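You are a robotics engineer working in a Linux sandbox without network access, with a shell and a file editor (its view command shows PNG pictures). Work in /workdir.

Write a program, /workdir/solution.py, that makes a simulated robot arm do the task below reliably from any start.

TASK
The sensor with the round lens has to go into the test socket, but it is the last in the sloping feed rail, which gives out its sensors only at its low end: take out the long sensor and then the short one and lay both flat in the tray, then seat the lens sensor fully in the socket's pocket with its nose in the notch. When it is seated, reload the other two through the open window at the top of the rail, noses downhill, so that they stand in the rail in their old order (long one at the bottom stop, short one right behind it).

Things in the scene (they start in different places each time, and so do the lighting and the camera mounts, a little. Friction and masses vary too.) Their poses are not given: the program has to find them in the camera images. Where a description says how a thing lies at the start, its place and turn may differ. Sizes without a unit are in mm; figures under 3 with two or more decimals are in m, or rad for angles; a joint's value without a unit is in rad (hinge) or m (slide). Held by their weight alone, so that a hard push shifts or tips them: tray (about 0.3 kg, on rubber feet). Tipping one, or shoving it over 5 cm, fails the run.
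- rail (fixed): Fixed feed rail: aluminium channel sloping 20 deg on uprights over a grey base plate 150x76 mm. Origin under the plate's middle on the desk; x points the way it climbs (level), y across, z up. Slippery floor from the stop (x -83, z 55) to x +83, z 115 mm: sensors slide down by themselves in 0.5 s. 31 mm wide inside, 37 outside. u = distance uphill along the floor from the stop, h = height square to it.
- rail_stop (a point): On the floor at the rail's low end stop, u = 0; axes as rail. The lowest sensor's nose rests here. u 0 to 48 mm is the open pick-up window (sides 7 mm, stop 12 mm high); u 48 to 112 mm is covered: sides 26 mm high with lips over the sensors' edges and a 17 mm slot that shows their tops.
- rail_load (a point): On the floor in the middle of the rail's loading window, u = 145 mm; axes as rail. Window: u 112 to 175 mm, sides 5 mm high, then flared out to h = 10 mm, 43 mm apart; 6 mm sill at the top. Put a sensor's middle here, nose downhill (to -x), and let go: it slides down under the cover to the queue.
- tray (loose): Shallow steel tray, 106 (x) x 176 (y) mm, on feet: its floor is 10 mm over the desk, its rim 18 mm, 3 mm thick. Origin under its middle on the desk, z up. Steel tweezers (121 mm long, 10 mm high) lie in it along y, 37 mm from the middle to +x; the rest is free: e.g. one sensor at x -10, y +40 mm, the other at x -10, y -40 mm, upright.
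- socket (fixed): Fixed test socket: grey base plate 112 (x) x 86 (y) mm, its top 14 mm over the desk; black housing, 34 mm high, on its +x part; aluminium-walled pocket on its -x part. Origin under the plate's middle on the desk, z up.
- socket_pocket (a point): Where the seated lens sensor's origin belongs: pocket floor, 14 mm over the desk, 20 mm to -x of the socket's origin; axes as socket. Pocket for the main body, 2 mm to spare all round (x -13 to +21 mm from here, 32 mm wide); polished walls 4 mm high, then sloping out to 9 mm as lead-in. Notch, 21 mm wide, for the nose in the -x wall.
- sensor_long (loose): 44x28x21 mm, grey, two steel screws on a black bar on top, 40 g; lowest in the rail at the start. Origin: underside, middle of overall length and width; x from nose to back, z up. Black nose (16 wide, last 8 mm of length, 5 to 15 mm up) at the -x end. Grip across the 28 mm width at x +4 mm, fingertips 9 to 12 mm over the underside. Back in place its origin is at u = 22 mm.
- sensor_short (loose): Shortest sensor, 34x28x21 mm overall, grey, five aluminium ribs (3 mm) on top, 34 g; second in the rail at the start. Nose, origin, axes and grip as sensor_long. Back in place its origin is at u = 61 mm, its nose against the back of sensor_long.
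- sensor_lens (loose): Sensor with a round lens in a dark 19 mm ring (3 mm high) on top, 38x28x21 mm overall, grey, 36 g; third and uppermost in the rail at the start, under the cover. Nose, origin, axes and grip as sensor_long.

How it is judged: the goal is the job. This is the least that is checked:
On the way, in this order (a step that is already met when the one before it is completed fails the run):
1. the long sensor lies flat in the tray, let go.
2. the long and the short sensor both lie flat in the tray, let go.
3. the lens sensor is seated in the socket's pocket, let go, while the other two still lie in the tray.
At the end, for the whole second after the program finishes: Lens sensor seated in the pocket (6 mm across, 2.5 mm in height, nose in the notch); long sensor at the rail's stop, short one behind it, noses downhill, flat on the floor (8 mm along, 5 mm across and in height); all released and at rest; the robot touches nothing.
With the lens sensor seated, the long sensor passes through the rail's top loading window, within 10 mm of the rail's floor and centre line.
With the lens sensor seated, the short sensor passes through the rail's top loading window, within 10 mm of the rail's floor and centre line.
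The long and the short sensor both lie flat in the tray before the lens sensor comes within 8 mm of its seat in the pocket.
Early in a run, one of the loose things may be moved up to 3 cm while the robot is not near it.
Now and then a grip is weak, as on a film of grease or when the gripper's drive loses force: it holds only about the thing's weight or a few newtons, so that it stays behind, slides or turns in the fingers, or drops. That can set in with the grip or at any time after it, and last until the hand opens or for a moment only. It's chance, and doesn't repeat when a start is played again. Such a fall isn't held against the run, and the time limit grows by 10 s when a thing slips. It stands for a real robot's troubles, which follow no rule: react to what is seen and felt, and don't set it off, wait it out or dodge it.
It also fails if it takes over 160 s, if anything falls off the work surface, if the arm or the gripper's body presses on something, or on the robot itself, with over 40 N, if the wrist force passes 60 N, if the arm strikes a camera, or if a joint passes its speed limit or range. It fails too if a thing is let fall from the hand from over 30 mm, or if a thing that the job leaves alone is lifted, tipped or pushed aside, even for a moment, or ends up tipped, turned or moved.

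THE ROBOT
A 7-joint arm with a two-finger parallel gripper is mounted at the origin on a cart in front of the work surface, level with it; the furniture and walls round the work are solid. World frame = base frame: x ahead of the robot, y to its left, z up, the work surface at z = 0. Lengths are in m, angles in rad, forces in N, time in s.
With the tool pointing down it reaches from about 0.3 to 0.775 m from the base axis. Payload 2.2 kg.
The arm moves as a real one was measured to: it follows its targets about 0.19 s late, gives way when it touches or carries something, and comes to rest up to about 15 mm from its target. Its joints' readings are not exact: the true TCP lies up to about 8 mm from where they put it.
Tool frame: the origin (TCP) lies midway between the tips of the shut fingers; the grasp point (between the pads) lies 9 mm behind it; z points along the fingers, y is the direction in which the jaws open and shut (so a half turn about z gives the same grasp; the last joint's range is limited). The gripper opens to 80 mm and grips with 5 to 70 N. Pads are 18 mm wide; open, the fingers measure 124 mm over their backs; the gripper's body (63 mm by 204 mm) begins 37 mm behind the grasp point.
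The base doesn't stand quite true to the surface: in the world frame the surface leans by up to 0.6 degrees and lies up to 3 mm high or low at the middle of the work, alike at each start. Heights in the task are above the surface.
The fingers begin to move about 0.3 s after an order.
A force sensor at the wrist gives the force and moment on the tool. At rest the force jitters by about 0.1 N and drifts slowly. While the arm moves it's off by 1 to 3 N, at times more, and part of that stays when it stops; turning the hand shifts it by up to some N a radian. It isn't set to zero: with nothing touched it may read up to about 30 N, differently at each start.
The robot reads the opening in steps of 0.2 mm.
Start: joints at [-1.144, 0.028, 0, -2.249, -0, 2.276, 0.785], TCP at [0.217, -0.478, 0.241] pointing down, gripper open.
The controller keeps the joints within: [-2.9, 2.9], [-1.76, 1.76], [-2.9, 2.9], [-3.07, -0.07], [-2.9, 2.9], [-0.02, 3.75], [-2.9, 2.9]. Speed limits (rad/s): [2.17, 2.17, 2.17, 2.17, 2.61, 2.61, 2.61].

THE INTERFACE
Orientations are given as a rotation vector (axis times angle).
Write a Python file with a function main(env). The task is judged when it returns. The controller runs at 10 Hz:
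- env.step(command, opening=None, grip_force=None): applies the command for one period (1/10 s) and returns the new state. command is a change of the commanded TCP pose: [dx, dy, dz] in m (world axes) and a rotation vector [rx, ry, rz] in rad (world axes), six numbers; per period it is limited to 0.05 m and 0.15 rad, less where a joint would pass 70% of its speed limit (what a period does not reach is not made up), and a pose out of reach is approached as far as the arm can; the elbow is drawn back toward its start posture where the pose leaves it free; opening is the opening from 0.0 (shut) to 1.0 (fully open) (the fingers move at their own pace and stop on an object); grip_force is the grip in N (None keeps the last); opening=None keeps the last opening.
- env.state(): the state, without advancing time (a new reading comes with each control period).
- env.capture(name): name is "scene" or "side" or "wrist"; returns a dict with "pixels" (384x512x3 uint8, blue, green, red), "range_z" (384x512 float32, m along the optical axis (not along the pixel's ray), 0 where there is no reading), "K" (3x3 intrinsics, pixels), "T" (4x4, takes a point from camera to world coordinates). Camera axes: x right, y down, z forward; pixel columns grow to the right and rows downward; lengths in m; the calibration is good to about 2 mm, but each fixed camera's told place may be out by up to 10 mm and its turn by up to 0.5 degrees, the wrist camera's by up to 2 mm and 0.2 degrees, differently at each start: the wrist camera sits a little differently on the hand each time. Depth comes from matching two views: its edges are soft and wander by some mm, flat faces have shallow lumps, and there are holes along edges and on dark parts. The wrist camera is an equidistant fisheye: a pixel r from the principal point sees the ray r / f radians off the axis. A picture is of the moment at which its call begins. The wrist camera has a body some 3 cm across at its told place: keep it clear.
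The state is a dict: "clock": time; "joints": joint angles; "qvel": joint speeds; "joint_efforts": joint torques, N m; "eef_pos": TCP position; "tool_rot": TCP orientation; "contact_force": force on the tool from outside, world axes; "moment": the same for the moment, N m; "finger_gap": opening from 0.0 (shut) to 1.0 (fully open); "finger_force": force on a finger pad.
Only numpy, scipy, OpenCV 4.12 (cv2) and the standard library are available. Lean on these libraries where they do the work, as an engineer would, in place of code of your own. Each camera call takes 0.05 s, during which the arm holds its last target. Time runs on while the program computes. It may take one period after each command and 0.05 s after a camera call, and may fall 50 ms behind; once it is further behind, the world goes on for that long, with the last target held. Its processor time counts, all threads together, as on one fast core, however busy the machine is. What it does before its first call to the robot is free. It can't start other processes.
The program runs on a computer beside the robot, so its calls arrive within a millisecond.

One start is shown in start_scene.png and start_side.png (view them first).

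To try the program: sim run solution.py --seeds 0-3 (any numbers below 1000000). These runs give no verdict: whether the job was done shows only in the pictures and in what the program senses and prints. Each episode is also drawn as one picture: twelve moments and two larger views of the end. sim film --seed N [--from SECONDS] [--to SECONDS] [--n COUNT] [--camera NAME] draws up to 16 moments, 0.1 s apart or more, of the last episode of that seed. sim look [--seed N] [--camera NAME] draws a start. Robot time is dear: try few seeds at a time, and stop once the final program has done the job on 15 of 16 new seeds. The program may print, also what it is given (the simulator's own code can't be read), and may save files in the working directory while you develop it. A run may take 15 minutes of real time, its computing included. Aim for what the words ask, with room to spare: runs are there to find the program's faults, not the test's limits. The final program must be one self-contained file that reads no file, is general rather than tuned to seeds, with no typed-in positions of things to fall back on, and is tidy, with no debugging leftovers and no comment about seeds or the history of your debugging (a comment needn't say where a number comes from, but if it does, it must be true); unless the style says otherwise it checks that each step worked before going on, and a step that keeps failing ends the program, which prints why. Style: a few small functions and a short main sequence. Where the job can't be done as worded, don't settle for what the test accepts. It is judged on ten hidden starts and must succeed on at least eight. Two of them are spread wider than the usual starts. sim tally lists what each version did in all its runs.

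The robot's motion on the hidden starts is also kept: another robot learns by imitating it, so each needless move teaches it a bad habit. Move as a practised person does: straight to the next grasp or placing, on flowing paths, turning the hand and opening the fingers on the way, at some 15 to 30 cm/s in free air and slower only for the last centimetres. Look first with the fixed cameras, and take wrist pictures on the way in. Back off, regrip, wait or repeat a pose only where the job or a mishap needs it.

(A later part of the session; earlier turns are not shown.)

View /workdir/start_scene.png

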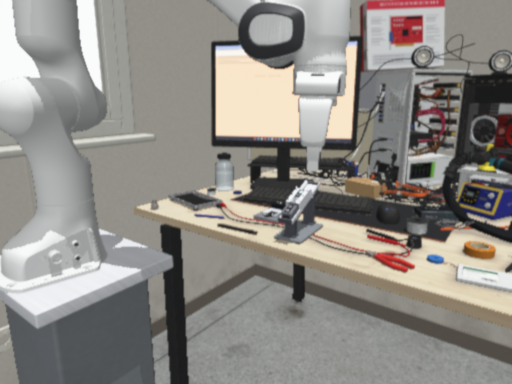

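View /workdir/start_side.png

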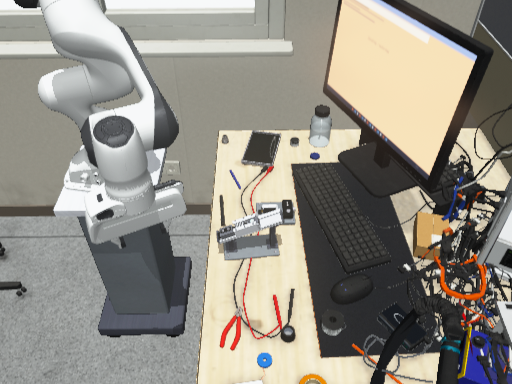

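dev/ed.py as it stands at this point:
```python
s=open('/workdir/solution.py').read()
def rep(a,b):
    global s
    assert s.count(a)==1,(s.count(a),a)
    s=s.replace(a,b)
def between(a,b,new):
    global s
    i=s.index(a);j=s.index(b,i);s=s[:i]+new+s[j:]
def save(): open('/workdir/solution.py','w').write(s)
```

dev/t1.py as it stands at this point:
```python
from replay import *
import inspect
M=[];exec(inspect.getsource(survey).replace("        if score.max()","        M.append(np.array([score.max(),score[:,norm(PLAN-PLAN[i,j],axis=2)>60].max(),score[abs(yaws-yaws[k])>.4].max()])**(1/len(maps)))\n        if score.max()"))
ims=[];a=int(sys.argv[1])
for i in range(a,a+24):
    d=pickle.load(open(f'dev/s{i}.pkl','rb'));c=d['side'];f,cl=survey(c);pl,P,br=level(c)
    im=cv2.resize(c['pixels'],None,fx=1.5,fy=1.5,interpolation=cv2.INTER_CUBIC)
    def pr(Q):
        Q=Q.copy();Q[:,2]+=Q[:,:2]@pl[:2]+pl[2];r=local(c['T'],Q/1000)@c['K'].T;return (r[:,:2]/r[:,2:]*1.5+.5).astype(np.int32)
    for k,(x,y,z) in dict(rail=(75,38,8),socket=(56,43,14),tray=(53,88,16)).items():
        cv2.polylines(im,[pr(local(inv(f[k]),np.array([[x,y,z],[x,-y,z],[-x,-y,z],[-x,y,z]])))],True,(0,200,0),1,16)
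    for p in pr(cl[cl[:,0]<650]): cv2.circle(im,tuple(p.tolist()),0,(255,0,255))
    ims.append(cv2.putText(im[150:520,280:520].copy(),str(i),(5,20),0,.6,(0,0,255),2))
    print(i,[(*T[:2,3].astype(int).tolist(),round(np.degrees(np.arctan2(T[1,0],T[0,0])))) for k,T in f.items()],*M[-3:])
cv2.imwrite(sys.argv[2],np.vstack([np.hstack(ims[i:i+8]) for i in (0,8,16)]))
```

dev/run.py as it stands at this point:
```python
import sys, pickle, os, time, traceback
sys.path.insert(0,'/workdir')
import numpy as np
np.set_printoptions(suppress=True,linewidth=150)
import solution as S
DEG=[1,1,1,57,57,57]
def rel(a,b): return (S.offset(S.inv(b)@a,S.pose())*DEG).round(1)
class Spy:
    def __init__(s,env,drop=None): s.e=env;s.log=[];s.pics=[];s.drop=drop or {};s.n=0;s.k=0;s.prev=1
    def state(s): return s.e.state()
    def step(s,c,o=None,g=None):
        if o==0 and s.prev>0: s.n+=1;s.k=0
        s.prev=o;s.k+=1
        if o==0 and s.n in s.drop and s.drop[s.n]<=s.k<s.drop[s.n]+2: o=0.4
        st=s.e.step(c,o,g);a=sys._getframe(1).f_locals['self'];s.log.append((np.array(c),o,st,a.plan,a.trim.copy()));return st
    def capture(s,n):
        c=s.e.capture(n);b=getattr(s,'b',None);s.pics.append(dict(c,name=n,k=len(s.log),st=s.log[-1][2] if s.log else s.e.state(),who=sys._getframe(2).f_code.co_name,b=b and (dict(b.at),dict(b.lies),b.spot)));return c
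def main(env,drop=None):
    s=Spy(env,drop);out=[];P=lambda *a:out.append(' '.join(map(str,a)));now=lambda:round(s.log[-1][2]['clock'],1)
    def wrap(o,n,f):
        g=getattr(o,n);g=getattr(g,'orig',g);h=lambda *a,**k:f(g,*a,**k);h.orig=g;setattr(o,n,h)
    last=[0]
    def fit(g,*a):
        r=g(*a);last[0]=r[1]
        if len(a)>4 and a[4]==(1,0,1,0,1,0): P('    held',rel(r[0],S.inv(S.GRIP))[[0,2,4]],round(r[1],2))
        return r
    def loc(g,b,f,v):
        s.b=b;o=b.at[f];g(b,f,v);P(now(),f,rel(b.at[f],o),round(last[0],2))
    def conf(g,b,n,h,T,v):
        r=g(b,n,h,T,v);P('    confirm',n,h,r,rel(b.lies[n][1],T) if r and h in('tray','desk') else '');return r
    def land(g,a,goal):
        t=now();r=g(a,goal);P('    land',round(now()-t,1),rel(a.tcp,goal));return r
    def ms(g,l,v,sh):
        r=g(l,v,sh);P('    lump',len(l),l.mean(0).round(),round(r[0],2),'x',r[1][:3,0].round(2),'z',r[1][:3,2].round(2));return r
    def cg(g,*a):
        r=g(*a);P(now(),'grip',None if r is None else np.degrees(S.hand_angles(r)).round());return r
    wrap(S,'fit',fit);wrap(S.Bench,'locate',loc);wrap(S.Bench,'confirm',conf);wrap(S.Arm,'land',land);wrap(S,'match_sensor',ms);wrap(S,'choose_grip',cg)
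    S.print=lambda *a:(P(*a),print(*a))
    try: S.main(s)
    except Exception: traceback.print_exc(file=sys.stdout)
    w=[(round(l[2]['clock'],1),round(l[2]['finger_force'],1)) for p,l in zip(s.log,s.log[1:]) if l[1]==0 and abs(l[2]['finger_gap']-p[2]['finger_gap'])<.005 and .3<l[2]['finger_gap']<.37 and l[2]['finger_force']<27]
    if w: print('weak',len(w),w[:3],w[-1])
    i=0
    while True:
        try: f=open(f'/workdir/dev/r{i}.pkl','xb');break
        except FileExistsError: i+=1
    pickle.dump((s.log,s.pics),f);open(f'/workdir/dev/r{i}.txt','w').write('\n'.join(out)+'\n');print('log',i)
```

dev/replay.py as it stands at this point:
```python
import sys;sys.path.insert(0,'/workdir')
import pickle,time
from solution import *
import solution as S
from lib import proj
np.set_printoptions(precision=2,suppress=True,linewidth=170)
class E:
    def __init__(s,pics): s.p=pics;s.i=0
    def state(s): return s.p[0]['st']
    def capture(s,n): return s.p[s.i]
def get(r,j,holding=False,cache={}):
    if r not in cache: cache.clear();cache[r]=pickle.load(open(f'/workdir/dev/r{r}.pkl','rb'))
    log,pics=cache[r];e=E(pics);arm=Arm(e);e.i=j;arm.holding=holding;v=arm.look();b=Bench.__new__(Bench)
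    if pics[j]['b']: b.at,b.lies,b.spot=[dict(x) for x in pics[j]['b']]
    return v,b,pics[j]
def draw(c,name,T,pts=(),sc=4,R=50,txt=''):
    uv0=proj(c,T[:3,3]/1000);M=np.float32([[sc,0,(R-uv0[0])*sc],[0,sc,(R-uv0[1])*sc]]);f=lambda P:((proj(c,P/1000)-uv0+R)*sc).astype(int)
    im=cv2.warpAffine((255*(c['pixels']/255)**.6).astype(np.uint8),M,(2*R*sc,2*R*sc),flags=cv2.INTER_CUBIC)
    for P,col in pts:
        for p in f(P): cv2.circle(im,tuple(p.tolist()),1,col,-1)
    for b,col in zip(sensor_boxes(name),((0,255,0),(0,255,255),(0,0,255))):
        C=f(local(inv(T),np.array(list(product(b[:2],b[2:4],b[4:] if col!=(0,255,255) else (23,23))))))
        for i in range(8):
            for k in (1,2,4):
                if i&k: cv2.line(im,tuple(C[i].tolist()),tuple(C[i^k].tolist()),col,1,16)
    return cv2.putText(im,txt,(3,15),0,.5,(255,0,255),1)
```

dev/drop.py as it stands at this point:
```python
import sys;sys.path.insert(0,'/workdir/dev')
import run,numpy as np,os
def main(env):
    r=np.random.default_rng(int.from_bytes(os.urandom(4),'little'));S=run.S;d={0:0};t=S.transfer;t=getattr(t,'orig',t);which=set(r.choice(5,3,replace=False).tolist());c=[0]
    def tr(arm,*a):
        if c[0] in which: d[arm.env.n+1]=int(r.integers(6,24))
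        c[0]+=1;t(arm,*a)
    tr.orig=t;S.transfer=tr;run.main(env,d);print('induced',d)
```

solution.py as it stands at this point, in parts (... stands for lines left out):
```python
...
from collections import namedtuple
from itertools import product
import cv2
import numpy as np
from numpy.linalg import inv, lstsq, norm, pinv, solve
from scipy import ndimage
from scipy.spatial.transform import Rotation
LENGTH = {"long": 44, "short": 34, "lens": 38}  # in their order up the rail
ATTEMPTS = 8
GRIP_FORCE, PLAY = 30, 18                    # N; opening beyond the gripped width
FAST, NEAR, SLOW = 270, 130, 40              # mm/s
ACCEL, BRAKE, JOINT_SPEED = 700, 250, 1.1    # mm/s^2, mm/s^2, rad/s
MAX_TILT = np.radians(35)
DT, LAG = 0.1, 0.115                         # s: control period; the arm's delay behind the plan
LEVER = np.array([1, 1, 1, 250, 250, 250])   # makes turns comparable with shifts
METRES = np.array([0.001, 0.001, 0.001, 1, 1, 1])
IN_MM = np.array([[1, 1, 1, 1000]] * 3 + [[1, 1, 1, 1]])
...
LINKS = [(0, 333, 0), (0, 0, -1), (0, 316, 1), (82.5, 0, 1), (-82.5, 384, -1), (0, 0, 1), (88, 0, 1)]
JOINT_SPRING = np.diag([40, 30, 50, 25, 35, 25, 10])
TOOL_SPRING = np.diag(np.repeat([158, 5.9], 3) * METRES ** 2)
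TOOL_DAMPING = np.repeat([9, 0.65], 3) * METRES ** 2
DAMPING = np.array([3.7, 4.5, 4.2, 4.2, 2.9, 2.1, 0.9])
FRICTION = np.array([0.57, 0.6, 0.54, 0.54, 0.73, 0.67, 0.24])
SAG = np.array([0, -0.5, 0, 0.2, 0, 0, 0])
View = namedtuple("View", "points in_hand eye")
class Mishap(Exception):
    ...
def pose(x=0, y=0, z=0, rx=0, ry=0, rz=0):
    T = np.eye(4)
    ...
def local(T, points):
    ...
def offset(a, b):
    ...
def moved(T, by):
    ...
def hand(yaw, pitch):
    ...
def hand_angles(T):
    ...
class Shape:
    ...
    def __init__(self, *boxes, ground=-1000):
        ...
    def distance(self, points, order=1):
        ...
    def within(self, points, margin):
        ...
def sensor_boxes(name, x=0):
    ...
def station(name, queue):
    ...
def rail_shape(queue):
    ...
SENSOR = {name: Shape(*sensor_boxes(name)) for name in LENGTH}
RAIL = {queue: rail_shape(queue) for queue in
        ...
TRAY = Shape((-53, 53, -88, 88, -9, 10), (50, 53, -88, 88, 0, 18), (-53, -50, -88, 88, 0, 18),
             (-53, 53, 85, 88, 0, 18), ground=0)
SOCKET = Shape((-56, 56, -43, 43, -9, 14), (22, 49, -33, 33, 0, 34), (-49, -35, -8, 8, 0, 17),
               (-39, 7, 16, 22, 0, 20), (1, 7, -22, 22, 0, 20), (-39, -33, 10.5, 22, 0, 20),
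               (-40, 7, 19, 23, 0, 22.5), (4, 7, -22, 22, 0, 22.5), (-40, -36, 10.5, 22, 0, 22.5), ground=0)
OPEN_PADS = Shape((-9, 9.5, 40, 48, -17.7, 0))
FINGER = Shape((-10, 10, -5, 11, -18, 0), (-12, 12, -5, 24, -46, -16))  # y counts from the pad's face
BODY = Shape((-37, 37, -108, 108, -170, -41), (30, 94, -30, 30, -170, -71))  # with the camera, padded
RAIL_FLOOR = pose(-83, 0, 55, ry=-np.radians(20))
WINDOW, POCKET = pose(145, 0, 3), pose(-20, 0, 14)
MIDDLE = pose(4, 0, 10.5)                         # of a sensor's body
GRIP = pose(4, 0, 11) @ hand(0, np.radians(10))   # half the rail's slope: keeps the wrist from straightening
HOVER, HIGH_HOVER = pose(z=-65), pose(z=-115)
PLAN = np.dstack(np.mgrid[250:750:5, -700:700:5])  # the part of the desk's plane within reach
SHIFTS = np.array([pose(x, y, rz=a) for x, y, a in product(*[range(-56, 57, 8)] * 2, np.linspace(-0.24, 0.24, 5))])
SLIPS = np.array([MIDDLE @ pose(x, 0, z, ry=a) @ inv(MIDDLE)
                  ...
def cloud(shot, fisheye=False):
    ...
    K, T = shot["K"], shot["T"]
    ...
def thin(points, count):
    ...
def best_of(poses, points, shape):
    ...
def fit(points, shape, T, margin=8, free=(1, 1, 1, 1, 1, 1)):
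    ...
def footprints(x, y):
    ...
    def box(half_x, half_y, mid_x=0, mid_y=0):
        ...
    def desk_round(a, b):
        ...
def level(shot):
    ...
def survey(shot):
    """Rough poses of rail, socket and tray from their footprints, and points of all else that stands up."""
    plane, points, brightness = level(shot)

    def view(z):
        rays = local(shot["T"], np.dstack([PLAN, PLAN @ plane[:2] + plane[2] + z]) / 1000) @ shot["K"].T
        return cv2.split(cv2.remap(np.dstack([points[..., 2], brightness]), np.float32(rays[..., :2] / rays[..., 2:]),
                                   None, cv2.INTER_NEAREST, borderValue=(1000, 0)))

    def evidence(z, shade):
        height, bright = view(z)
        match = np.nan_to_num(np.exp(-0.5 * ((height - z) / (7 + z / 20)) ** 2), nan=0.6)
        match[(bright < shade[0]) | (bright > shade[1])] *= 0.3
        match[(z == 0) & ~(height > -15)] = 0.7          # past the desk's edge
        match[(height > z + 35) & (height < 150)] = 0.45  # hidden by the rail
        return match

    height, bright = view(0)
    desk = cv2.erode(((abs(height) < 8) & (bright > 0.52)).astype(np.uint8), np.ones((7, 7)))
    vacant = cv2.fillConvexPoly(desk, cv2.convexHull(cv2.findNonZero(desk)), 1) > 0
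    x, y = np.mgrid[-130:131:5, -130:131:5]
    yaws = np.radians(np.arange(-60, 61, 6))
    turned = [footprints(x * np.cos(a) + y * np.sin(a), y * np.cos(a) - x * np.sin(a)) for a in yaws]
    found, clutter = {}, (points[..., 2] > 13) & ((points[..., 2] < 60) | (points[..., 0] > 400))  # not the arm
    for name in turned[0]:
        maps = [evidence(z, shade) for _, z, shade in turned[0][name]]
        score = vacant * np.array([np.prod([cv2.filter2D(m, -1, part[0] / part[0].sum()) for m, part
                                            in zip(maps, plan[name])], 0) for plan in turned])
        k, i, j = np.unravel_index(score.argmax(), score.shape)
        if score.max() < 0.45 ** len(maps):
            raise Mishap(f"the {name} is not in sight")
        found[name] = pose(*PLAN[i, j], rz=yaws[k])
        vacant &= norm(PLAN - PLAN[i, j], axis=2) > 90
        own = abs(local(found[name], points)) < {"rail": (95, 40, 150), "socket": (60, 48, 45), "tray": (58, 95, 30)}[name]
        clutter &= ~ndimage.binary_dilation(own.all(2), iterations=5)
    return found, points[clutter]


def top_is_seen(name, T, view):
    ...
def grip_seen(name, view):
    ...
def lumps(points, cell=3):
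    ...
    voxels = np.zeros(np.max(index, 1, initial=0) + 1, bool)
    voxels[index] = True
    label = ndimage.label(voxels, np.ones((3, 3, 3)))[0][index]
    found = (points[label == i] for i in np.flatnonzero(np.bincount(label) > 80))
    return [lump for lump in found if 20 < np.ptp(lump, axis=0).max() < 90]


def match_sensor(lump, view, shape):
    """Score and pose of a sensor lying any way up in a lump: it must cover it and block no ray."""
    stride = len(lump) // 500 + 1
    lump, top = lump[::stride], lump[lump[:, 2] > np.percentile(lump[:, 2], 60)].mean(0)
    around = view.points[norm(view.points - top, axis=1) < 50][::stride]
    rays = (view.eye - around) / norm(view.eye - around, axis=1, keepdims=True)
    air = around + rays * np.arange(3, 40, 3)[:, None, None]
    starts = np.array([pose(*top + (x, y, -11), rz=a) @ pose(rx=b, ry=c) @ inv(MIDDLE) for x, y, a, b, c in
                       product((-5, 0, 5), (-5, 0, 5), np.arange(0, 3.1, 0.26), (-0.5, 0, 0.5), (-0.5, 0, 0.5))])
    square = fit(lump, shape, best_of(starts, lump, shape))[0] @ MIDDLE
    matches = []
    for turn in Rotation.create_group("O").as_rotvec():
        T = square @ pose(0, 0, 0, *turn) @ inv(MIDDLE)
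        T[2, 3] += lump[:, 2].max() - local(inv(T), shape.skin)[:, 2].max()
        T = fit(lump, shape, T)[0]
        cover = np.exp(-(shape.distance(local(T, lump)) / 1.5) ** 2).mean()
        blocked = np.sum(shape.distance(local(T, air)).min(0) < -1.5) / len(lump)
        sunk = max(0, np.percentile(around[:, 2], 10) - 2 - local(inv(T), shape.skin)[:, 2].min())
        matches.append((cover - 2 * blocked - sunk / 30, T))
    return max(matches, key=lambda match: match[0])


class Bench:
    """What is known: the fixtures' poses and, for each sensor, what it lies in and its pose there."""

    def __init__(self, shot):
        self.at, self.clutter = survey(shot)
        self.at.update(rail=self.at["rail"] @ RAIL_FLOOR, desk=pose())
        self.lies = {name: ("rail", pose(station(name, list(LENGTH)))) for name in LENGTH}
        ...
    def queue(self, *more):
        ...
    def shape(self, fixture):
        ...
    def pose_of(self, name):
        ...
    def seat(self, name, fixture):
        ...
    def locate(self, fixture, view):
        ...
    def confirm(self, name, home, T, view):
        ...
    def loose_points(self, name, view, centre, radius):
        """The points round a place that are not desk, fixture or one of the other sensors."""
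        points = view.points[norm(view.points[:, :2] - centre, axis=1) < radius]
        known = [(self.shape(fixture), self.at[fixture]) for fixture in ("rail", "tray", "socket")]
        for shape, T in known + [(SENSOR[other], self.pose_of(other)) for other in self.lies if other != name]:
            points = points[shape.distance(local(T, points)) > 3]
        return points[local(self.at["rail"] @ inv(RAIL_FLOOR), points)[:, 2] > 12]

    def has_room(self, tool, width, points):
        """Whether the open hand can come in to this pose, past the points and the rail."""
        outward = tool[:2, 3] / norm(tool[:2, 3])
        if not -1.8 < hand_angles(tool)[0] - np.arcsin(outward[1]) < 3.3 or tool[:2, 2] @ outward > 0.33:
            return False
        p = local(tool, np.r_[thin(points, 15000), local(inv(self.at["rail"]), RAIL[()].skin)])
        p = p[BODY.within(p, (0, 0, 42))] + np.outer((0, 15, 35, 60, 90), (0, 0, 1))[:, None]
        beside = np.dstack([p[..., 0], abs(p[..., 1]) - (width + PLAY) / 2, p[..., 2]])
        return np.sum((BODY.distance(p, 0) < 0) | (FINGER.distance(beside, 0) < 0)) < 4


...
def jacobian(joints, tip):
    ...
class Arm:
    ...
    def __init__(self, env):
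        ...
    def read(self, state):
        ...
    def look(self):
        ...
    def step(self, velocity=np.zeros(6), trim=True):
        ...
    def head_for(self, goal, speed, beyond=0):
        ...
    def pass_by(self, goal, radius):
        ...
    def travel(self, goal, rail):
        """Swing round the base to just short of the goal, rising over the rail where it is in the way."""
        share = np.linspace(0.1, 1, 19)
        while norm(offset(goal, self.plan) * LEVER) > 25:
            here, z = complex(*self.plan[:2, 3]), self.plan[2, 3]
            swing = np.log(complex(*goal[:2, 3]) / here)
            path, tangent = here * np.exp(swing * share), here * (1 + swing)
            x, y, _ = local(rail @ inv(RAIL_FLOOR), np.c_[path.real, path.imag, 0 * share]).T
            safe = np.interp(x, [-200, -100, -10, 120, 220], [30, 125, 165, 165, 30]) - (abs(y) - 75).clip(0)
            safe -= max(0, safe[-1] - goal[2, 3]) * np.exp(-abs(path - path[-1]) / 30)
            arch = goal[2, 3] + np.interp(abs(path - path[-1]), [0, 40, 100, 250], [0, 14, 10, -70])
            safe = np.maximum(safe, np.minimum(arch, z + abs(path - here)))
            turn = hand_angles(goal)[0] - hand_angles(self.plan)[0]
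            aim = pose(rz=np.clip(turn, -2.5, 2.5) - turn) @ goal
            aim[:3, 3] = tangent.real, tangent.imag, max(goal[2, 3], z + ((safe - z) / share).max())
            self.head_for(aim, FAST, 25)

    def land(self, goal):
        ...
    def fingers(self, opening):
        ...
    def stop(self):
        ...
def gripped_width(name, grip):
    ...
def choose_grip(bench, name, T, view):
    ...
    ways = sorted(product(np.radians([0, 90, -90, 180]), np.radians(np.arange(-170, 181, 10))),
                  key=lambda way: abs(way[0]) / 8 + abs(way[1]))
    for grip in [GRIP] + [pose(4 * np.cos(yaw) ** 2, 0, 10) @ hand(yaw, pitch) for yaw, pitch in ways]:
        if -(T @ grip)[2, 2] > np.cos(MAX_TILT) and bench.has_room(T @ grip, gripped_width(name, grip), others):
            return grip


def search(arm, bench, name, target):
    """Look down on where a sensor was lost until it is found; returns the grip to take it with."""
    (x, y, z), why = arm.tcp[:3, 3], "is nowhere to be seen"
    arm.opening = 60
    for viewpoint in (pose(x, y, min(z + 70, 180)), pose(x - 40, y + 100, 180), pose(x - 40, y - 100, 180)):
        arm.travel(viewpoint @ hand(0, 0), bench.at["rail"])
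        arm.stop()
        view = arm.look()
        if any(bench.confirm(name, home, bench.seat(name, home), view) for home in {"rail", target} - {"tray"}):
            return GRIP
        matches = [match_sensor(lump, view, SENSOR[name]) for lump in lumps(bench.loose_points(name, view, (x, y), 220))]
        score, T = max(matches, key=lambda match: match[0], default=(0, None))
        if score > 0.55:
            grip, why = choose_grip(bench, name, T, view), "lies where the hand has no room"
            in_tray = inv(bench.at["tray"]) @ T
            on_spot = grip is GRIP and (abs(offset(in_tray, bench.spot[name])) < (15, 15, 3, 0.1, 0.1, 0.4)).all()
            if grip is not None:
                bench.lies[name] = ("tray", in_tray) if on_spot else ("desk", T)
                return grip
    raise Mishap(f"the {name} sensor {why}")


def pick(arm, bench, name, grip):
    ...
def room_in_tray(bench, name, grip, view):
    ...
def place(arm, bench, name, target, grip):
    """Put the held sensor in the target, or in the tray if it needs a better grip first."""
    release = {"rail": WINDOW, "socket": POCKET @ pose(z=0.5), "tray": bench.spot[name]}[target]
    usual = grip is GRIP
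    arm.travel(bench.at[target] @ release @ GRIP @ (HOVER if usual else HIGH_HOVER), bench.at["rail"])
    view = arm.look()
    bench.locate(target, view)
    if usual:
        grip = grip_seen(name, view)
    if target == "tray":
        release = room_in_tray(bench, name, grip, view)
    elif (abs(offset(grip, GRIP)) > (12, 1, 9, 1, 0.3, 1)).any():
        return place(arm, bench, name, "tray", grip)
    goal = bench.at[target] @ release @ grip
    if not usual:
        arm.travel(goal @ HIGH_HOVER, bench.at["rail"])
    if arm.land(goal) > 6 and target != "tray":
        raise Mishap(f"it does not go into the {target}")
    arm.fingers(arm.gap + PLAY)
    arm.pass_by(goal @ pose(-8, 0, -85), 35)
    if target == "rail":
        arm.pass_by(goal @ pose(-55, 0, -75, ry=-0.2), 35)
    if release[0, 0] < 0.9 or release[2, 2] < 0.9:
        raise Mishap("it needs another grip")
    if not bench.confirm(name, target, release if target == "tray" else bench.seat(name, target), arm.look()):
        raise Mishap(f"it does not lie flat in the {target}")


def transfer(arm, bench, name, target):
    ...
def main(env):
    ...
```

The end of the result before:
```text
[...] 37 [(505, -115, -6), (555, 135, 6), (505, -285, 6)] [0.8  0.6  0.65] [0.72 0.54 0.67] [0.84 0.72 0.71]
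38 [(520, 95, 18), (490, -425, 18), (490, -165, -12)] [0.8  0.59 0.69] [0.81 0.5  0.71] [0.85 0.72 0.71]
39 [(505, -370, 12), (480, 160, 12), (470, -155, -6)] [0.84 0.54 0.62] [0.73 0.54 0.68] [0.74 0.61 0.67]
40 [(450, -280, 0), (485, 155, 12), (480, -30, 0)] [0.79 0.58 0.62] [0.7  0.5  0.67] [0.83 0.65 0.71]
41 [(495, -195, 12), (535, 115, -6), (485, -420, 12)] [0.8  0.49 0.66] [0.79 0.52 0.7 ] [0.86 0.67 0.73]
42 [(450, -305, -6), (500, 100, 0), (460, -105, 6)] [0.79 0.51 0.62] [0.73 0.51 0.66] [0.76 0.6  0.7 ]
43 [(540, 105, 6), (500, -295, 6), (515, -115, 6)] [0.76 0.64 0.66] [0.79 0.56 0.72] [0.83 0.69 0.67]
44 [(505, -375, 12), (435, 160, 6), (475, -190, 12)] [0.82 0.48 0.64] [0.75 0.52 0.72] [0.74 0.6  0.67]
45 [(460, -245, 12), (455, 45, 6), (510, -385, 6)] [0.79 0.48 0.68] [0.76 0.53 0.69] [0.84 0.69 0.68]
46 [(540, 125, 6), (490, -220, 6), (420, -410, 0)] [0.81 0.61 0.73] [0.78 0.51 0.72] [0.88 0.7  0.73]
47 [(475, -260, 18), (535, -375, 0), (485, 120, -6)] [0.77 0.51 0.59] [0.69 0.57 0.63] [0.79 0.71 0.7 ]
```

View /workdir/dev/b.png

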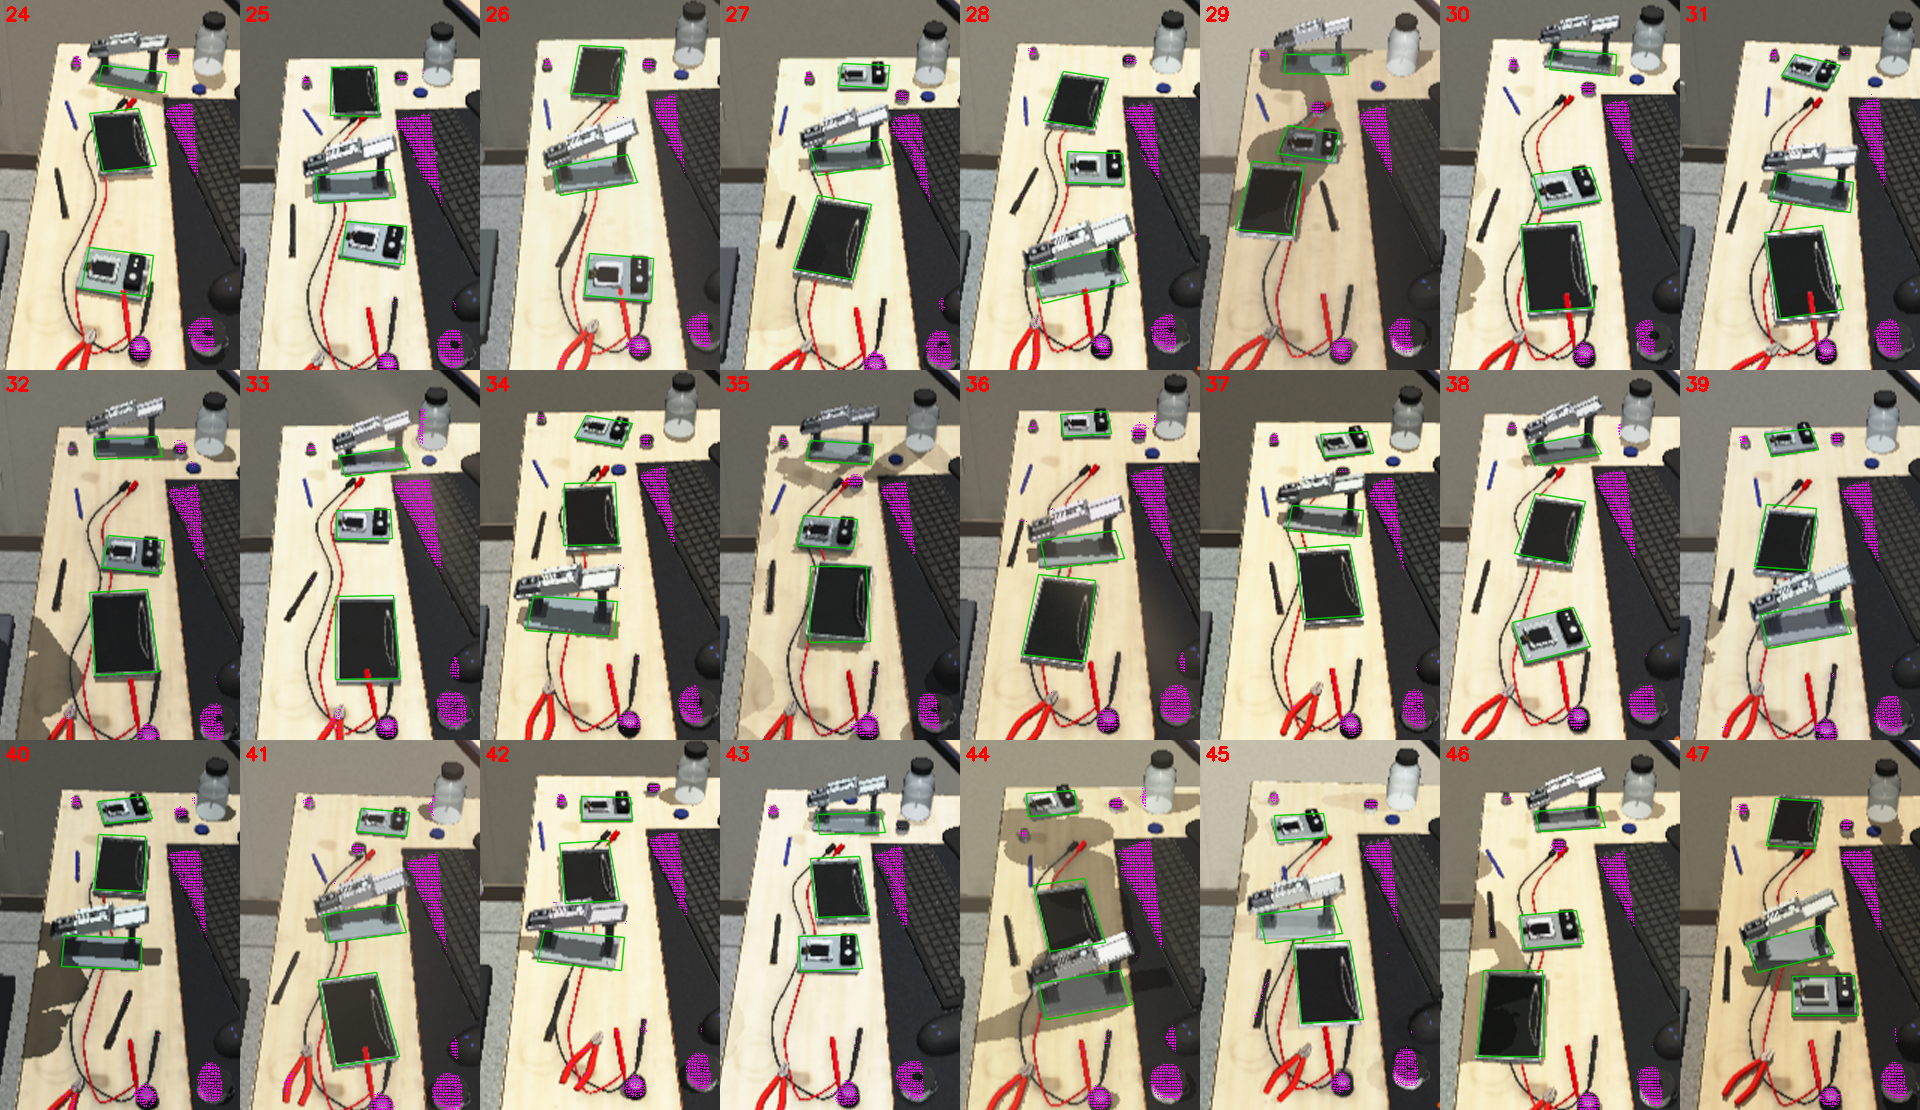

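```bash
cd /workdir/dev; python3 - <<'E'
from ed import *
rep("vacant = cv2.fillConvexPoly(desk, cv2.convexHull(cv2.findNonZero(desk)), 1) > 0","vacant = ndimage.maximum_filter(cv2.fillConvexPoly(desk, cv2.convexHull(cv2.findNonZero(desk)), 1), 41) > 0")
between("def match_sensor","class Bench",'''def match_sensor(lump, view, shape):
    """Score and pose of a sensor lying any way up in a lump: it must cover the lump and block no ray."""
    stride = len(lump) // 400 + 1
    lump, top = lump[::stride], lump[lump[:, 2] > np.percentile(lump[:, 2], 60)].mean(0)
    around = view.points[norm(view.points - top, axis=1) < 55][::stride]
    rays = (view.eye - around) / norm(view.eye - around, axis=1, keepdims=True)
    air = around + rays * np.arange(3, 46, 3)[:, None, None]
    flat = pose(*top, rz=np.radians(cv2.minAreaRect(np.float32(lump[:, :2]))[2]))
    leaning = fit(lump, shape, best_of(pose(*top) @ TUMBLES, lump, shape))[0] @ MIDDLE
    matches = []
    for start, turn in product((flat, leaning), Rotation.create_group("O").as_rotvec()):
        T = start @ pose(0, 0, 0, *turn) @ inv(MIDDLE)
        T[2, 3] += lump[:, 2].max() - local(inv(T), shape.skin)[:, 2].max()
        T = fit(lump, shape, T)[0]
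        cover = np.exp(-(shape.distance(local(T, lump)) / 1.5) ** 2).mean()
        blocked = np.sum(shape.distance(local(T, air)).min(0) < -1.5) / len(lump)
        sunk = max(0, np.percentile(around[:, 2], 10) - 2 - local(inv(T), shape.skin)[:, 2].min())
        matches.append((cover - 2 * blocked - sunk / 30, T))
    return max(matches, key=lambda match: match[0])


''')
rep("SLIPS = ",'''TUMBLES = np.array([pose(x, y, -11, rz=a) @ pose(rx=b, ry=c) @ inv(MIDDLE) for x, y, b, c, a in
                    product((-5, 0, 5), (-5, 0, 5), (-0.5, 0, 0.5), (-0.5, 0, 0.5), np.arange(0, 3.1, 0.26))])
SLIPS = ''')
between("        known = [(self.shape(fixture)","        return points[local(self.at",'''        for fixture in ("rail", "tray", "socket"):
            points = points[self.shape(fixture).distance(local(self.at[fixture], points)) > 3]
        for other in self.lies.keys() - {name} - set(self.queue()):
            points = points[SENSOR[other].distance(local(self.pose_of(other), points)) > 7]
''')
rep("    def has_room",'''    def find(self, name, view, centre, radius):
        """Score and pose of the best match for a sensor among the things that were not there at the start."""
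        new = [lump for lump in lumps(self.loose_points(name, view, centre, radius))
               if np.sum(norm(self.clutter - lump.mean(0), axis=1) < 22) < 8]
        return max((match_sensor(lump, view, SENSOR[name]) for lump in new), key=lambda match: match[0], default=(0, None))

    def has_room''')
between("        p = local(tool, np.r_[thin","        p = p[BODY",'''        tall = local(tool, thin(self.clutter[self.clutter[:, 2] > 60], 10000))
        if np.sum((norm(tall[:, :2], axis=1) < 90) & (abs(tall[:, 2] + 320) < 170)) > 3:  # the arm's wrist
            return False
        p = np.r_[tall, local(tool, thin(points, 15000)), local(inv(self.at["rail"]) @ tool, RAIL[()].skin)]
''')
rep("past the points and the rail","past the points, the rail and tall things")
rep("    return found, points[clutter]","    return found, points[clutter & (norm(points, axis=2) < 1000)]")
between("def search(","            grip, why",'''def look_down(arm, bench, x, y, z):
    """Stop with the wrist camera about over a place and take a picture."""
    arm.travel(pose(x, y, z) @ hand(np.clip(hand_angles(arm.plan)[0], -1.4, 1.4), 0) @ pose(-40), bench.at["rail"])
    arm.stop()
    return arm.look()


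def search(arm, bench, name, target):
    """Look round where a sensor was lost until it is found; returns the grip to take it with."""
    (x, y, z), why = arm.tcp[:3, 3], "is nowhere to be seen"
    arm.opening = 60
    for viewpoint in ((x, y, min(z + 70, 180)), (x, y + 100, 180), (x, y - 100, 180)):
        view = look_down(arm, bench, *viewpoint)
        if any(bench.confirm(name, home, bench.seat(name, home), view) for home in {"rail", target} - {"tray"}):
            return GRIP
        score, T = bench.find(name, view, (x, y), 250)
        if score > 0.4 and norm(T[:2, 3] - view.eye[:2]) > 75:  # seen at a slant: look from above
            view = look_down(arm, bench, *T[:2, 3], max(150, T[2, 3] + 80))
            score, T = bench.find(name, view, T[:2, 3], 60)
        if score > 0.6:
''')
rep('''    arm.travel(bench.at[target] @ release @ GRIP @ (HOVER if usual else HIGH_HOVER), bench.at["rail"])
''','''    hover = GRIP @ HOVER if usual else hand(hand_angles(arm.plan)[0] / 2, 0) @ HIGH_HOVER
    arm.travel(bench.at[target] @ release @ hover, bench.at["rail"])
''')
between('''        """Swing round the base''','''            x, y, _ = local(rail''','''        """Fly to just short of the goal: over the rail where it is in the way, and round the base if near it."""
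        share = np.linspace(0.1, 1, 19)
        while norm(offset(goal, self.plan) * LEVER) > 25:
            here, there, z = complex(*self.plan[:2, 3]), complex(*goal[:2, 3]), self.plan[2, 3]
            bow = np.interp(abs(here + there) / 2, [400, 470], [1, 0])
            path = here * (there / here) ** share * bow + (here + (there - here) * share) * (1 - bow)
            tangent = here + (path[0] - here) / share[0]
''')
save()
E
cd ..; python3 - <<'E'
s=open('dev/run.py').read()
s=s.replace("except Exception: traceback.print_exc(file=sys.stdout)","except BaseException: print(traceback.format_exc()[-600:])");open('dev/run.py','w').write(s)
s=open('dev/replay.py').read()
s=s.replace("b=Bench.__new__(Bench)","b=cache.get('b') or Bench(pics[2]);cache['b']=b");open('dev/replay.py','w').write(s)
E
cat > dev/t3.py <<'E'
from replay import *
import inspect
src=inspect.getsource(S.match_sensor).replace("    return max(matches, key=lambda match: match[0])","    b=max(matches,key=lambda m:m[0]);L.append((*b,max(m[0] for m in matches if norm(offset(m[1],b[1])[3:])>.8),lump));return b")
S.L=[];exec(src,S.__dict__);ims=[]
for r in sys.argv[1:]:
    pics=pickle.load(open(f'dev/r{r}.pkl','rb'))[1]
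    for j,c in enumerate(pics):
        if c['who'] not in('search','look_down') or (r=='14' and j>29): continue
        v,b,c=get(r,j);name=[n for n in LENGTH if n not in b.lies][0];S.L.clear();t=time.time();b.find(name,v,c['st']['eef_pos'][:2]*1000,250)
        print(r,j,name,round(time.time()-t,2),[round(float(l[0]),2) for l in S.L])
        for sc,T,s2,l in S.L:
            if sc>.4: ims.append(draw(c,name,T,sc=3,R=45,txt=f'{r}#{j} {name} {sc:.2f}/{s2:.2f} z{T[2,2]:.1f}'))
ims+=[ims[0]*0]*(-len(ims)%7);cv2.imwrite('dev/a.png',np.vstack([np.hstack(ims[i:i+7]) for i in range(0,len(ims),7)]))
E
export OMP_NUM_THREADS=1; python3 dev/t1.py 0 dev/c.png >/tmp/a2 & python3 dev/t1.py 24 dev/b.png >/tmp/b2 & python3 dev/t3.py 13 14 10; wait; diff <(cat /tmp/a /tmp/b | cut -d']' -f1) <(cat /tmp/a2 /tmp/b2| cut -d']' -f1)
```

View /workdir/dev/a.png

```text
13 10 lens 2.01 [-0.46, -0.38, -0.99, 0.29, -1.43, 0.85]
13 15 long 0.91 [-1.15, -0.28, 0.85]
13 20 short 0.95 [-0.49, 0.79, -0.35]
14 7 short 0.68 [0.81, -0.74]
14 10 short 0.99 [0.88, -0.58, 0.31]
14 11 short 1.03 [0.78, 0.06, -0.43]
14 12 short 1.1 [0.85, -0.22, -0.53]
14 15 short 1.03 [0.82, -0.48, 0.35]
14 20 lens 1.45 [0.83, -0.08, 0.21, 0.41, 0.59]
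14 28 long 1.63 [0.4, -1.92, -3.41, 0.31, 0.68]
10 6 long 0.71 [0.81, -0.6]
10 10 short 0.71 [0.82, -0.07]
10 14 lens 1.0 [0.11, 0.83, 0.21]
10 16 long 0.98 [0.8, -1.23, -0.4]
10 18 long 1.2 [0.8, -0.45, -1.65]
10 20 long 1.38 [0.82, -0.43, -0.5]
10 22 long 1.14 [0.81, -0.47, -0.44]
10 24 long 1.04 [0.8, -0.43, -1.19]
9,10c9,10
< 8 [(495, 125, -30), (475, -435, -6), (480, -145, 0)
< 9 [(440, -335, -6), (500, -110, 6), (410, 75, 0)
---
> 8 [(500, 155, 18), (475, -435, -6), (480, -145, 0)
> 9 [(440, -335, -6), (500, -110, 6), (410, 125, 0)
17c17
< 16 [(485, 160, -6), (440, -410, -6), (465, -85, 0)
---
> 16 [(480, 170, 0), (440, -410, -6), (465, -85, 0)
33c33
< 32 [(500, 155, 6), (515, -190, -6), (495, -375, 6)
---
> 32 [(505, 160, 6), (515, -190, -6), (495, -375, 6)
40c40
< 39 [(505, -370, 12), (480, 160, 12), (470, -155, -6)
---
> 39 [(505, -370, 12), (480, 175, 12), (470, -155, -6)
```

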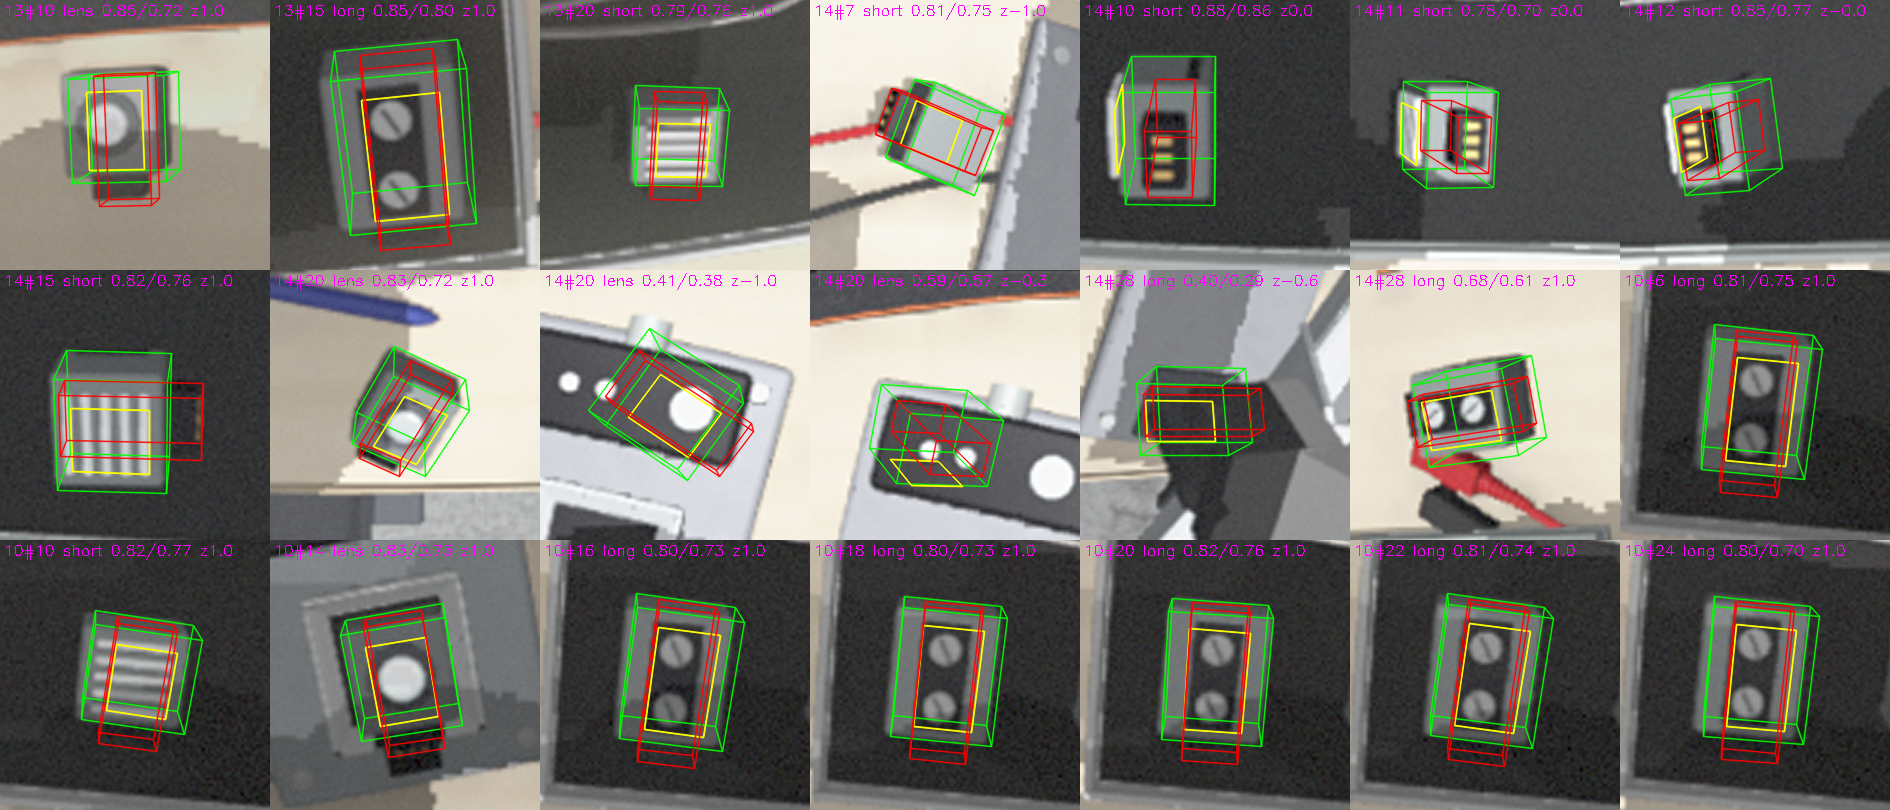

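```bash
cd /workdir; sed -i 's/r.choice(5,3,/r.choice(5,2,/' dev/drop.py; sed -i 's/if score > 0.6:/if score > 0.62:/' solution.py; sim run dev/drop.py --seeds 12-19 | grep -v drawn; for i in $(seq 15 22); do echo == $i; grep -E "lump.*\] 0.[4-9]|grip|sensor" dev/r$i.txt; done
```

```text
seed 12: ran (26.24 s, 5.14 s of it while the program computed)
  peaks (forces smoothed over 0.04 s; joint_speed as a share of its limit): {'wrist_N': 2.12, 'joint_speed': 0.38}
  printed:
    13.9 s, short sensor: it slipped out of the fingers
    Stopped: the short sensor lies where the hand has no room
    log 15
    induced {0: 0, 2: 11}
seed 13: ran (29.62 s, 6.77 s of it while the program computed)
  peaks (forces smoothed over 0.04 s; joint_speed as a share of its limit): {'wrist_N': 2.03, 'joint_speed': 0.35}
  printed:
    15.3 s, short sensor: it slipped out of the fingers
    Stopped: the short sensor lies where the hand has no room
    log 16
    induced {0: 0, 2: 7}
seed 14: ran (62.13 s, 1.43 s of it while the program computed)
  peaks (forces smoothed over 0.04 s; joint_speed as a share of its limit): {'wrist_N': 2.51, 'joint_speed': 0.49}
  printed:
    13.9 s, short sensor: it slipped out of the fingers
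    43.3 s, short sensor: it slipped out of the fingers
    Done: lens sensor seated, long and short sensors back in the rail.
    weak 32 [(5.3, 23.5), (5.4, 23.4), (5.5, 23.4)] (8.5, 23.4)
    log 17
    induced {0: 0, 2: 6, 6: 19}
seed 15: ran (50.73 s, 9.03 s of it while the program computed)
  peaks (forces smoothed over 0.04 s; joint_speed as a share of its limit): {'wrist_N': 2.14, 'joint_speed': 0.44}
  printed:
    22.6 s, lens sensor: it slipped out of the fingers
    38.2 s, long sensor: it slipped out of the fingers
    Stopped: the long sensor lies where the hand has no room
    log 18
    induced {0: 0, 3: 21, 5: 13}
seed 16: ran (80.28 s, 6.43 s of it while the program computed)
  peaks (forces smoothed over 0.04 s; joint_speed as a share of its limit): {'wrist_N': 2.56, 'joint_speed': 0.56}
  printed:
    6.0 s, long sensor: it slipped out of the fingers
    26.2 s, short sensor: it slipped out of the fingers
    41.0 s, short sensor: it needs another grip
    Done: lens sensor seated, long and short sensors back in the rail.
    weak 33 [(55.0, 9.1), (55.1, 9.0), (55.2, 9.0)] (58.3, 9.0)
    log 19
    induced {0: 0, 1: 14, 3: 11}
seed 17: ran (80.64 s, 4.59 s of it while the program computed)
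  peaks (forces smoothed over 0.04 s; joint_speed as a share of its limit): {'wrist_N': 2.06, 'joint_speed': 0.56}
  printed:
    21.6 s, lens sensor: it slipped out of the fingers
    33.9 s, long sensor: it slipped out of the fingers
    49.6 s, long sensor: it needs another grip
    62.9 s, long sensor: it does not lie flat in the tray
    77.7 s, short sensor: it slipped out of the fingers
    Done: lens sensor seated, long and short sensors back in the rail.
    weak 2 [(21.4, 2.2), (32.7, 4.5)] (32.7, 4.5)
    log 20
    induced {0: 0, 5: 13, 9: 9}
seed 18: ran (95.02 s, 10.47 s of it while the program computed)
  peaks (forces smoothed over 0.04 s; joint_speed as a share of its limit): {'wrist_N': 2.03, 'joint_speed': 0.56}
  printed:
    7.5 s, long sensor: it slipped out of the fingers
    21.9 s, long sensor: it needs another grip
    35.6 s, long sensor: it does not lie flat in the tray
    54.5 s, lens sensor: it slipped out of the fingers
    66.1 s, lens sensor: it needs another grip
    Done: lens sensor seated, long and short sensors back in the rail.
    log 22
    induced {0: 0, 1: 13, 5: 14}
seed 19: ran (72.21 s, 3.46 s of it while the program computed)
  peaks (forces smoothed over 0.04 s; joint_speed as a share of its limit): {'wrist_N': 6.7, 'joint_speed': 0.68}
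  printed:
    6.4 s, long sensor: it slipped out of the fingers
    21.9 s, short sensor: it slipped out of the fingers
    36.6 s, short sensor: it needs another grip
    Done: lens sensor seated, long and short sensors back in the rail.
    weak 2 [(5.1, 3.1), (20.7, 1.8)] (20.7, 1.8)
    log 21
    induced {0: 0, 1: 14, 3: 13}
8 run
== 15
13.9 s, short sensor: it slipped out of the fingers
    lump 466 [ 474. -228.   28.] 0.8 x [-0.94 -0.34 -0.01] z [-0.34  0.94  0.04]
    lump 469 [ 476. -232.   30.] 0.86 x [-0.94 -0.33 -0.  ] z [ 0.33 -0.94  0.06]
17.2 grip None
    lump 439 [ 473. -226.   28.] 0.77 x [-0.95 -0.31 -0.04] z [ 0.31 -0.95 -0.03]
    lump 555 [ 476. -231.   30.] 0.81 x [-0.96 -0.28 -0.  ] z [-0.28  0.96 -0.02]
21.1 grip None
    lump 95 [ 380. -272.   18.] 0.52 x [-0.81  0.01  0.59] z [ 0.56 -0.3   0.77]
    lump 346 [ 474. -233.   29.] 0.79 x [-0.96 -0.27  0.03] z [-0.27  0.96  0.04]
22.9 grip None
Stopped: the short sensor lies where the hand has no room
== 16
15.3 s, short sensor: it slipped out of the fingers
    lump 439 [ 373. -386.   27.] 0.88 x [-0.61  0.79 -0.  ] z [-0.79 -0.61 -0.03]
    lump 526 [ 371. -388.   28.] 0.88 x [-0.61  0.8  -0.02] z [-0.8  -0.61 -0.01]
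19.1 grip None
    lump 449 [ 373. -384.   27.] 0.86 x [-0.62  0.78  0.01] z [-0.78 -0.62  0.02]
    lump 85 [ 434. -435.   90.] 0.46 x [0.26 0.97 0.02] z [-0.91  0.25 -0.33]
    lump 118 [ 518. -176.   17.] 0.6 x [0.16 0.97 0.17] z [ 0.59 -0.23  0.77]
    lump 545 [ 371. -388.   29.] 0.86 x [-0.63  0.78  0.01] z [-0.78 -0.63 -0.03]
23.7 grip None
    lump 377 [ 373. -393.   26.] 0.86 x [-0.66  0.75  0.01] z [ 0.75  0.66 -0.01]
    lump 456 [ 370. -389.   29.] 0.83 x [-0.62  0.79 -0.01] z [-0.79 -0.62 -0.02]
27.5 grip None
Stopped: the short sensor lies where the hand has no room
== 17
13.9 s, short sensor: it slipped out of the fingers
43.3 s, short sensor: it slipped out of the fingers
    lump 505 [ 592. -211.   27.] 0.76 x [0.89 0.44 0.11] z [-0.12 -0.02  0.99]
44.1 grip [ 0. 20.]
Done: lens sensor seated, long and short sensors back in the rail.
== 18
22.6 s, lens sensor: it slipped out of the fingers
    lump 535 [ 525. -251.   22.] 0.83 x [0.99 0.13 0.01] z [-0.01  0.03  1.  ]
    lump 553 [ 551. -404.   37.] 0.42 x [ 0.38  0.91 -0.15] z [-0.12 -0.12 -0.99]
23.8 grip [ 0. 10.]
38.2 s, long sensor: it slipped out of the fingers
    lump 120 [449.  78.  25.] 0.67 x [-0.05  0.06  1.  ] z [-0.95  0.31 -0.06]
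    lump 675 [543.   6.  24.] 0.82 x [-0.97  0.23  0.01] z [-0.01 -0.02 -1.  ]
39.3 grip None
    lump 339 [539.   3.  25.] 0.84 x [-0.97  0.24 -0.01] z [ 0.01  0.01 -1.  ]
    lump 875 [543.   8.  24.] 0.84 x [-0.97  0.23 -0.01] z [ 0.01  0.01 -1.  ]
43.2 grip None
    lump 385 [452.  85.  31.] 0.67 x [-0.02 -0.09  1.  ] z [-0.24 -0.97 -0.1 ]
    lump 91 [514.  92. 108.] 0.74 x [-0.94  0.23 -0.25] z [ 0.25 -0.04 -0.97]
    lump 664 [542.   3.  23.] 0.82 x [-0.97  0.24 -0.01] z [ 0.   -0.01 -1.  ]
    lump 828 [543.   7.  24.] 0.84 x [-0.97  0.23 -0.01] z [ 0.01 -0.   -1.  ]
48.3 grip None
Stopped: the long sensor lies where the hand has no room
== 19
6.0 s, long sensor: it slipped out of the fingers
    lump 599 [ 446. -255.   22.] 0.81 x [ 0.63  0.77 -0.  ] z [ 0.03 -0.02  1.  ]
    lump 166 [ 499. -123.   38.] 0.65 x [ 0.45 -0.89  0.03] z [ 0.89  0.45 -0.01]
    lump 81 [504.  39.  14.] 0.43 x [ 0.34 -0.94 -0.02] z [-0.22 -0.1   0.97]
    lump 856 [ 445. -256.   22.] 0.8 x [ 0.6   0.8  -0.01] z [-0.02  0.03  1.  ]
10.7 grip [ 0. 10.]
26.2 s, short sensor: it slipped out of the fingers
    lump 496 [ 415. -361.   22.] 0.81 x [ 0.54 -0.84 -0.  ] z [ 0. -0.  1.]
    lump 776 [ 415. -363.   22.] 0.8 x [ 0.55 -0.84 -0.02] z [ 0.01 -0.02  1.  ]
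29.4 grip [  0. -20.]
41.0 s, short sensor: it needs another grip
    lump 1038 [454.  67.  36.] 0.78 x [ 0.66  0.75 -0.01] z [-0.01  0.03  1.  ]
42.5 grip [ 0. 10.]
Done: lens sensor seated, long and short sensors back in the rail.
== 20
21.6 s, lens sensor: it slipped out of the fingers
33.9 s, long sensor: it slipped out of the fingers
    lump 516 [492.  76.  25.] 0.83 x [-0.85  0.52 -0.02] z [ 0.02 -0.01 -1.  ]
    lump 237 [494. 161.  32.] 0.59 x [ 0.05 -0.05  1.  ] z [-0.99  0.11  0.05]
    lump 221 [524. 186.  93.] 0.81 x [-1.    0.09  0.  ] z [ 0. -0.  1.]
    lump 746 [491.  77.  25.] 0.85 x [-0.87  0.49 -0.01] z [ 0.01 -0.02 -1.  ]
37.7 grip [-90. 150.]
49.6 s, long sensor: it needs another grip
    lump 954 [ 458. -146.   37.] 0.91 x [1.   0.05 0.  ] z [-0.05  1.   -0.03]
51.0 grip [ 90. -60.]
62.9 s, long sensor: it does not lie flat in the tray
    lump 1172 [ 456. -137.   33.] 0.8 x [ 1.   -0.02 -0.01] z [ 0.01 -0.01  1.  ]
64.1 grip [ 0. 10.]
77.7 s, short sensor: it slipped out of the fingers
Done: lens sensor seated, long and short sensors back in the rail.
== 21
6.4 s, long sensor: it slipped out of the fingers
    lump 646 [477. -54.  24.] 0.81 x [1.   0.05 0.02] z [-0.02 -0.01  1.  ]
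    lump 745 [479. -55.  25.] 0.81 x [1.   0.07 0.01] z [-0.01  0.02  1.  ]
9.2 grip [ 0. 10.]
21.9 s, short sensor: it slipped out of the fingers
    lump 474 [516. -80.  31.] 0.84 x [-0.01  0.04 -1.  ] z [ 0.54 -0.84 -0.04]
    lump 671 [518. -82.  32.] 0.85 x [ 0.02 -0.02 -1.  ] z [ 0.48 -0.88  0.03]
25.0 grip [  0. -70.]
36.6 s, short sensor: it needs another grip
    lump 966 [482. 116.  36.] 0.8 x [ 0.62 -0.78  0.  ] z [-0.01 -0.01  1.  ]
37.9 grip [ 0. 10.]
Done: lens sensor seated, long and short sensors back in the rail.
== 22
7.5 s, long sensor: it slipped out of the fingers
    lump 468 [519.  10.  31.] 0.81 x [0.63 0.78 0.01] z [-0.78  0.63 -0.03]
8.9 grip [ 90. -90.]
21.9 s, long sensor: it needs another grip
    lump 856 [ 527. -288.   40.] 0.83 x [ 1.    0.05 -0.01] z [-0.05  1.   -0.05]
    lump 620 [ 550. -431.   38.] 0.54 x [ 0.11  0.99 -0.03] z [-0.   -0.03 -1.  ]
23.2 grip [ 90. -60.]
35.6 s, long sensor: it does not lie flat in the tray
    lump 1062 [ 527. -303.   33.] 0.81 x [0.99 0.11 0.  ] z [-0.   -0.02  1.  ]
    lump 618 [ 550. -430.   38.] 0.53 x [ 0.02  1.   -0.08] z [ 1.   -0.02 -0.02]
36.9 grip [ 0. 10.]
54.5 s, lens sensor: it slipped out of the fingers
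    lump 465 [522. -22.  36.] 0.82 x [ 0.   -0.04 -1.  ] z [ 0.95  0.31 -0.01]
56.0 grip [  0. -70.]
66.1 s, lens sensor: it needs another grip
    lump 100 [ 465. -454.   18.] 0.66 x [ 0.02 -1.   -0.  ] z [ 0.14  0.   -0.99]
    lump 964 [ 508. -203.   34.] 0.82 x [0.62 0.78 0.01] z [-0.02  0.01  1.  ]
    lump 190 [ 530. -411.   19.] 0.42 x [0.65 0.76 0.02] z [ 0.04 -0.01 -1.  ]
    lump 518 [ 550. -423.   39.] 0.52 x [-0.03 -1.    0.01] z [ 1.   -0.03  0.01]
67.3 grip [ 0. 10.]
Done: lens sensor seated, long and short sensors back in the rail.
```

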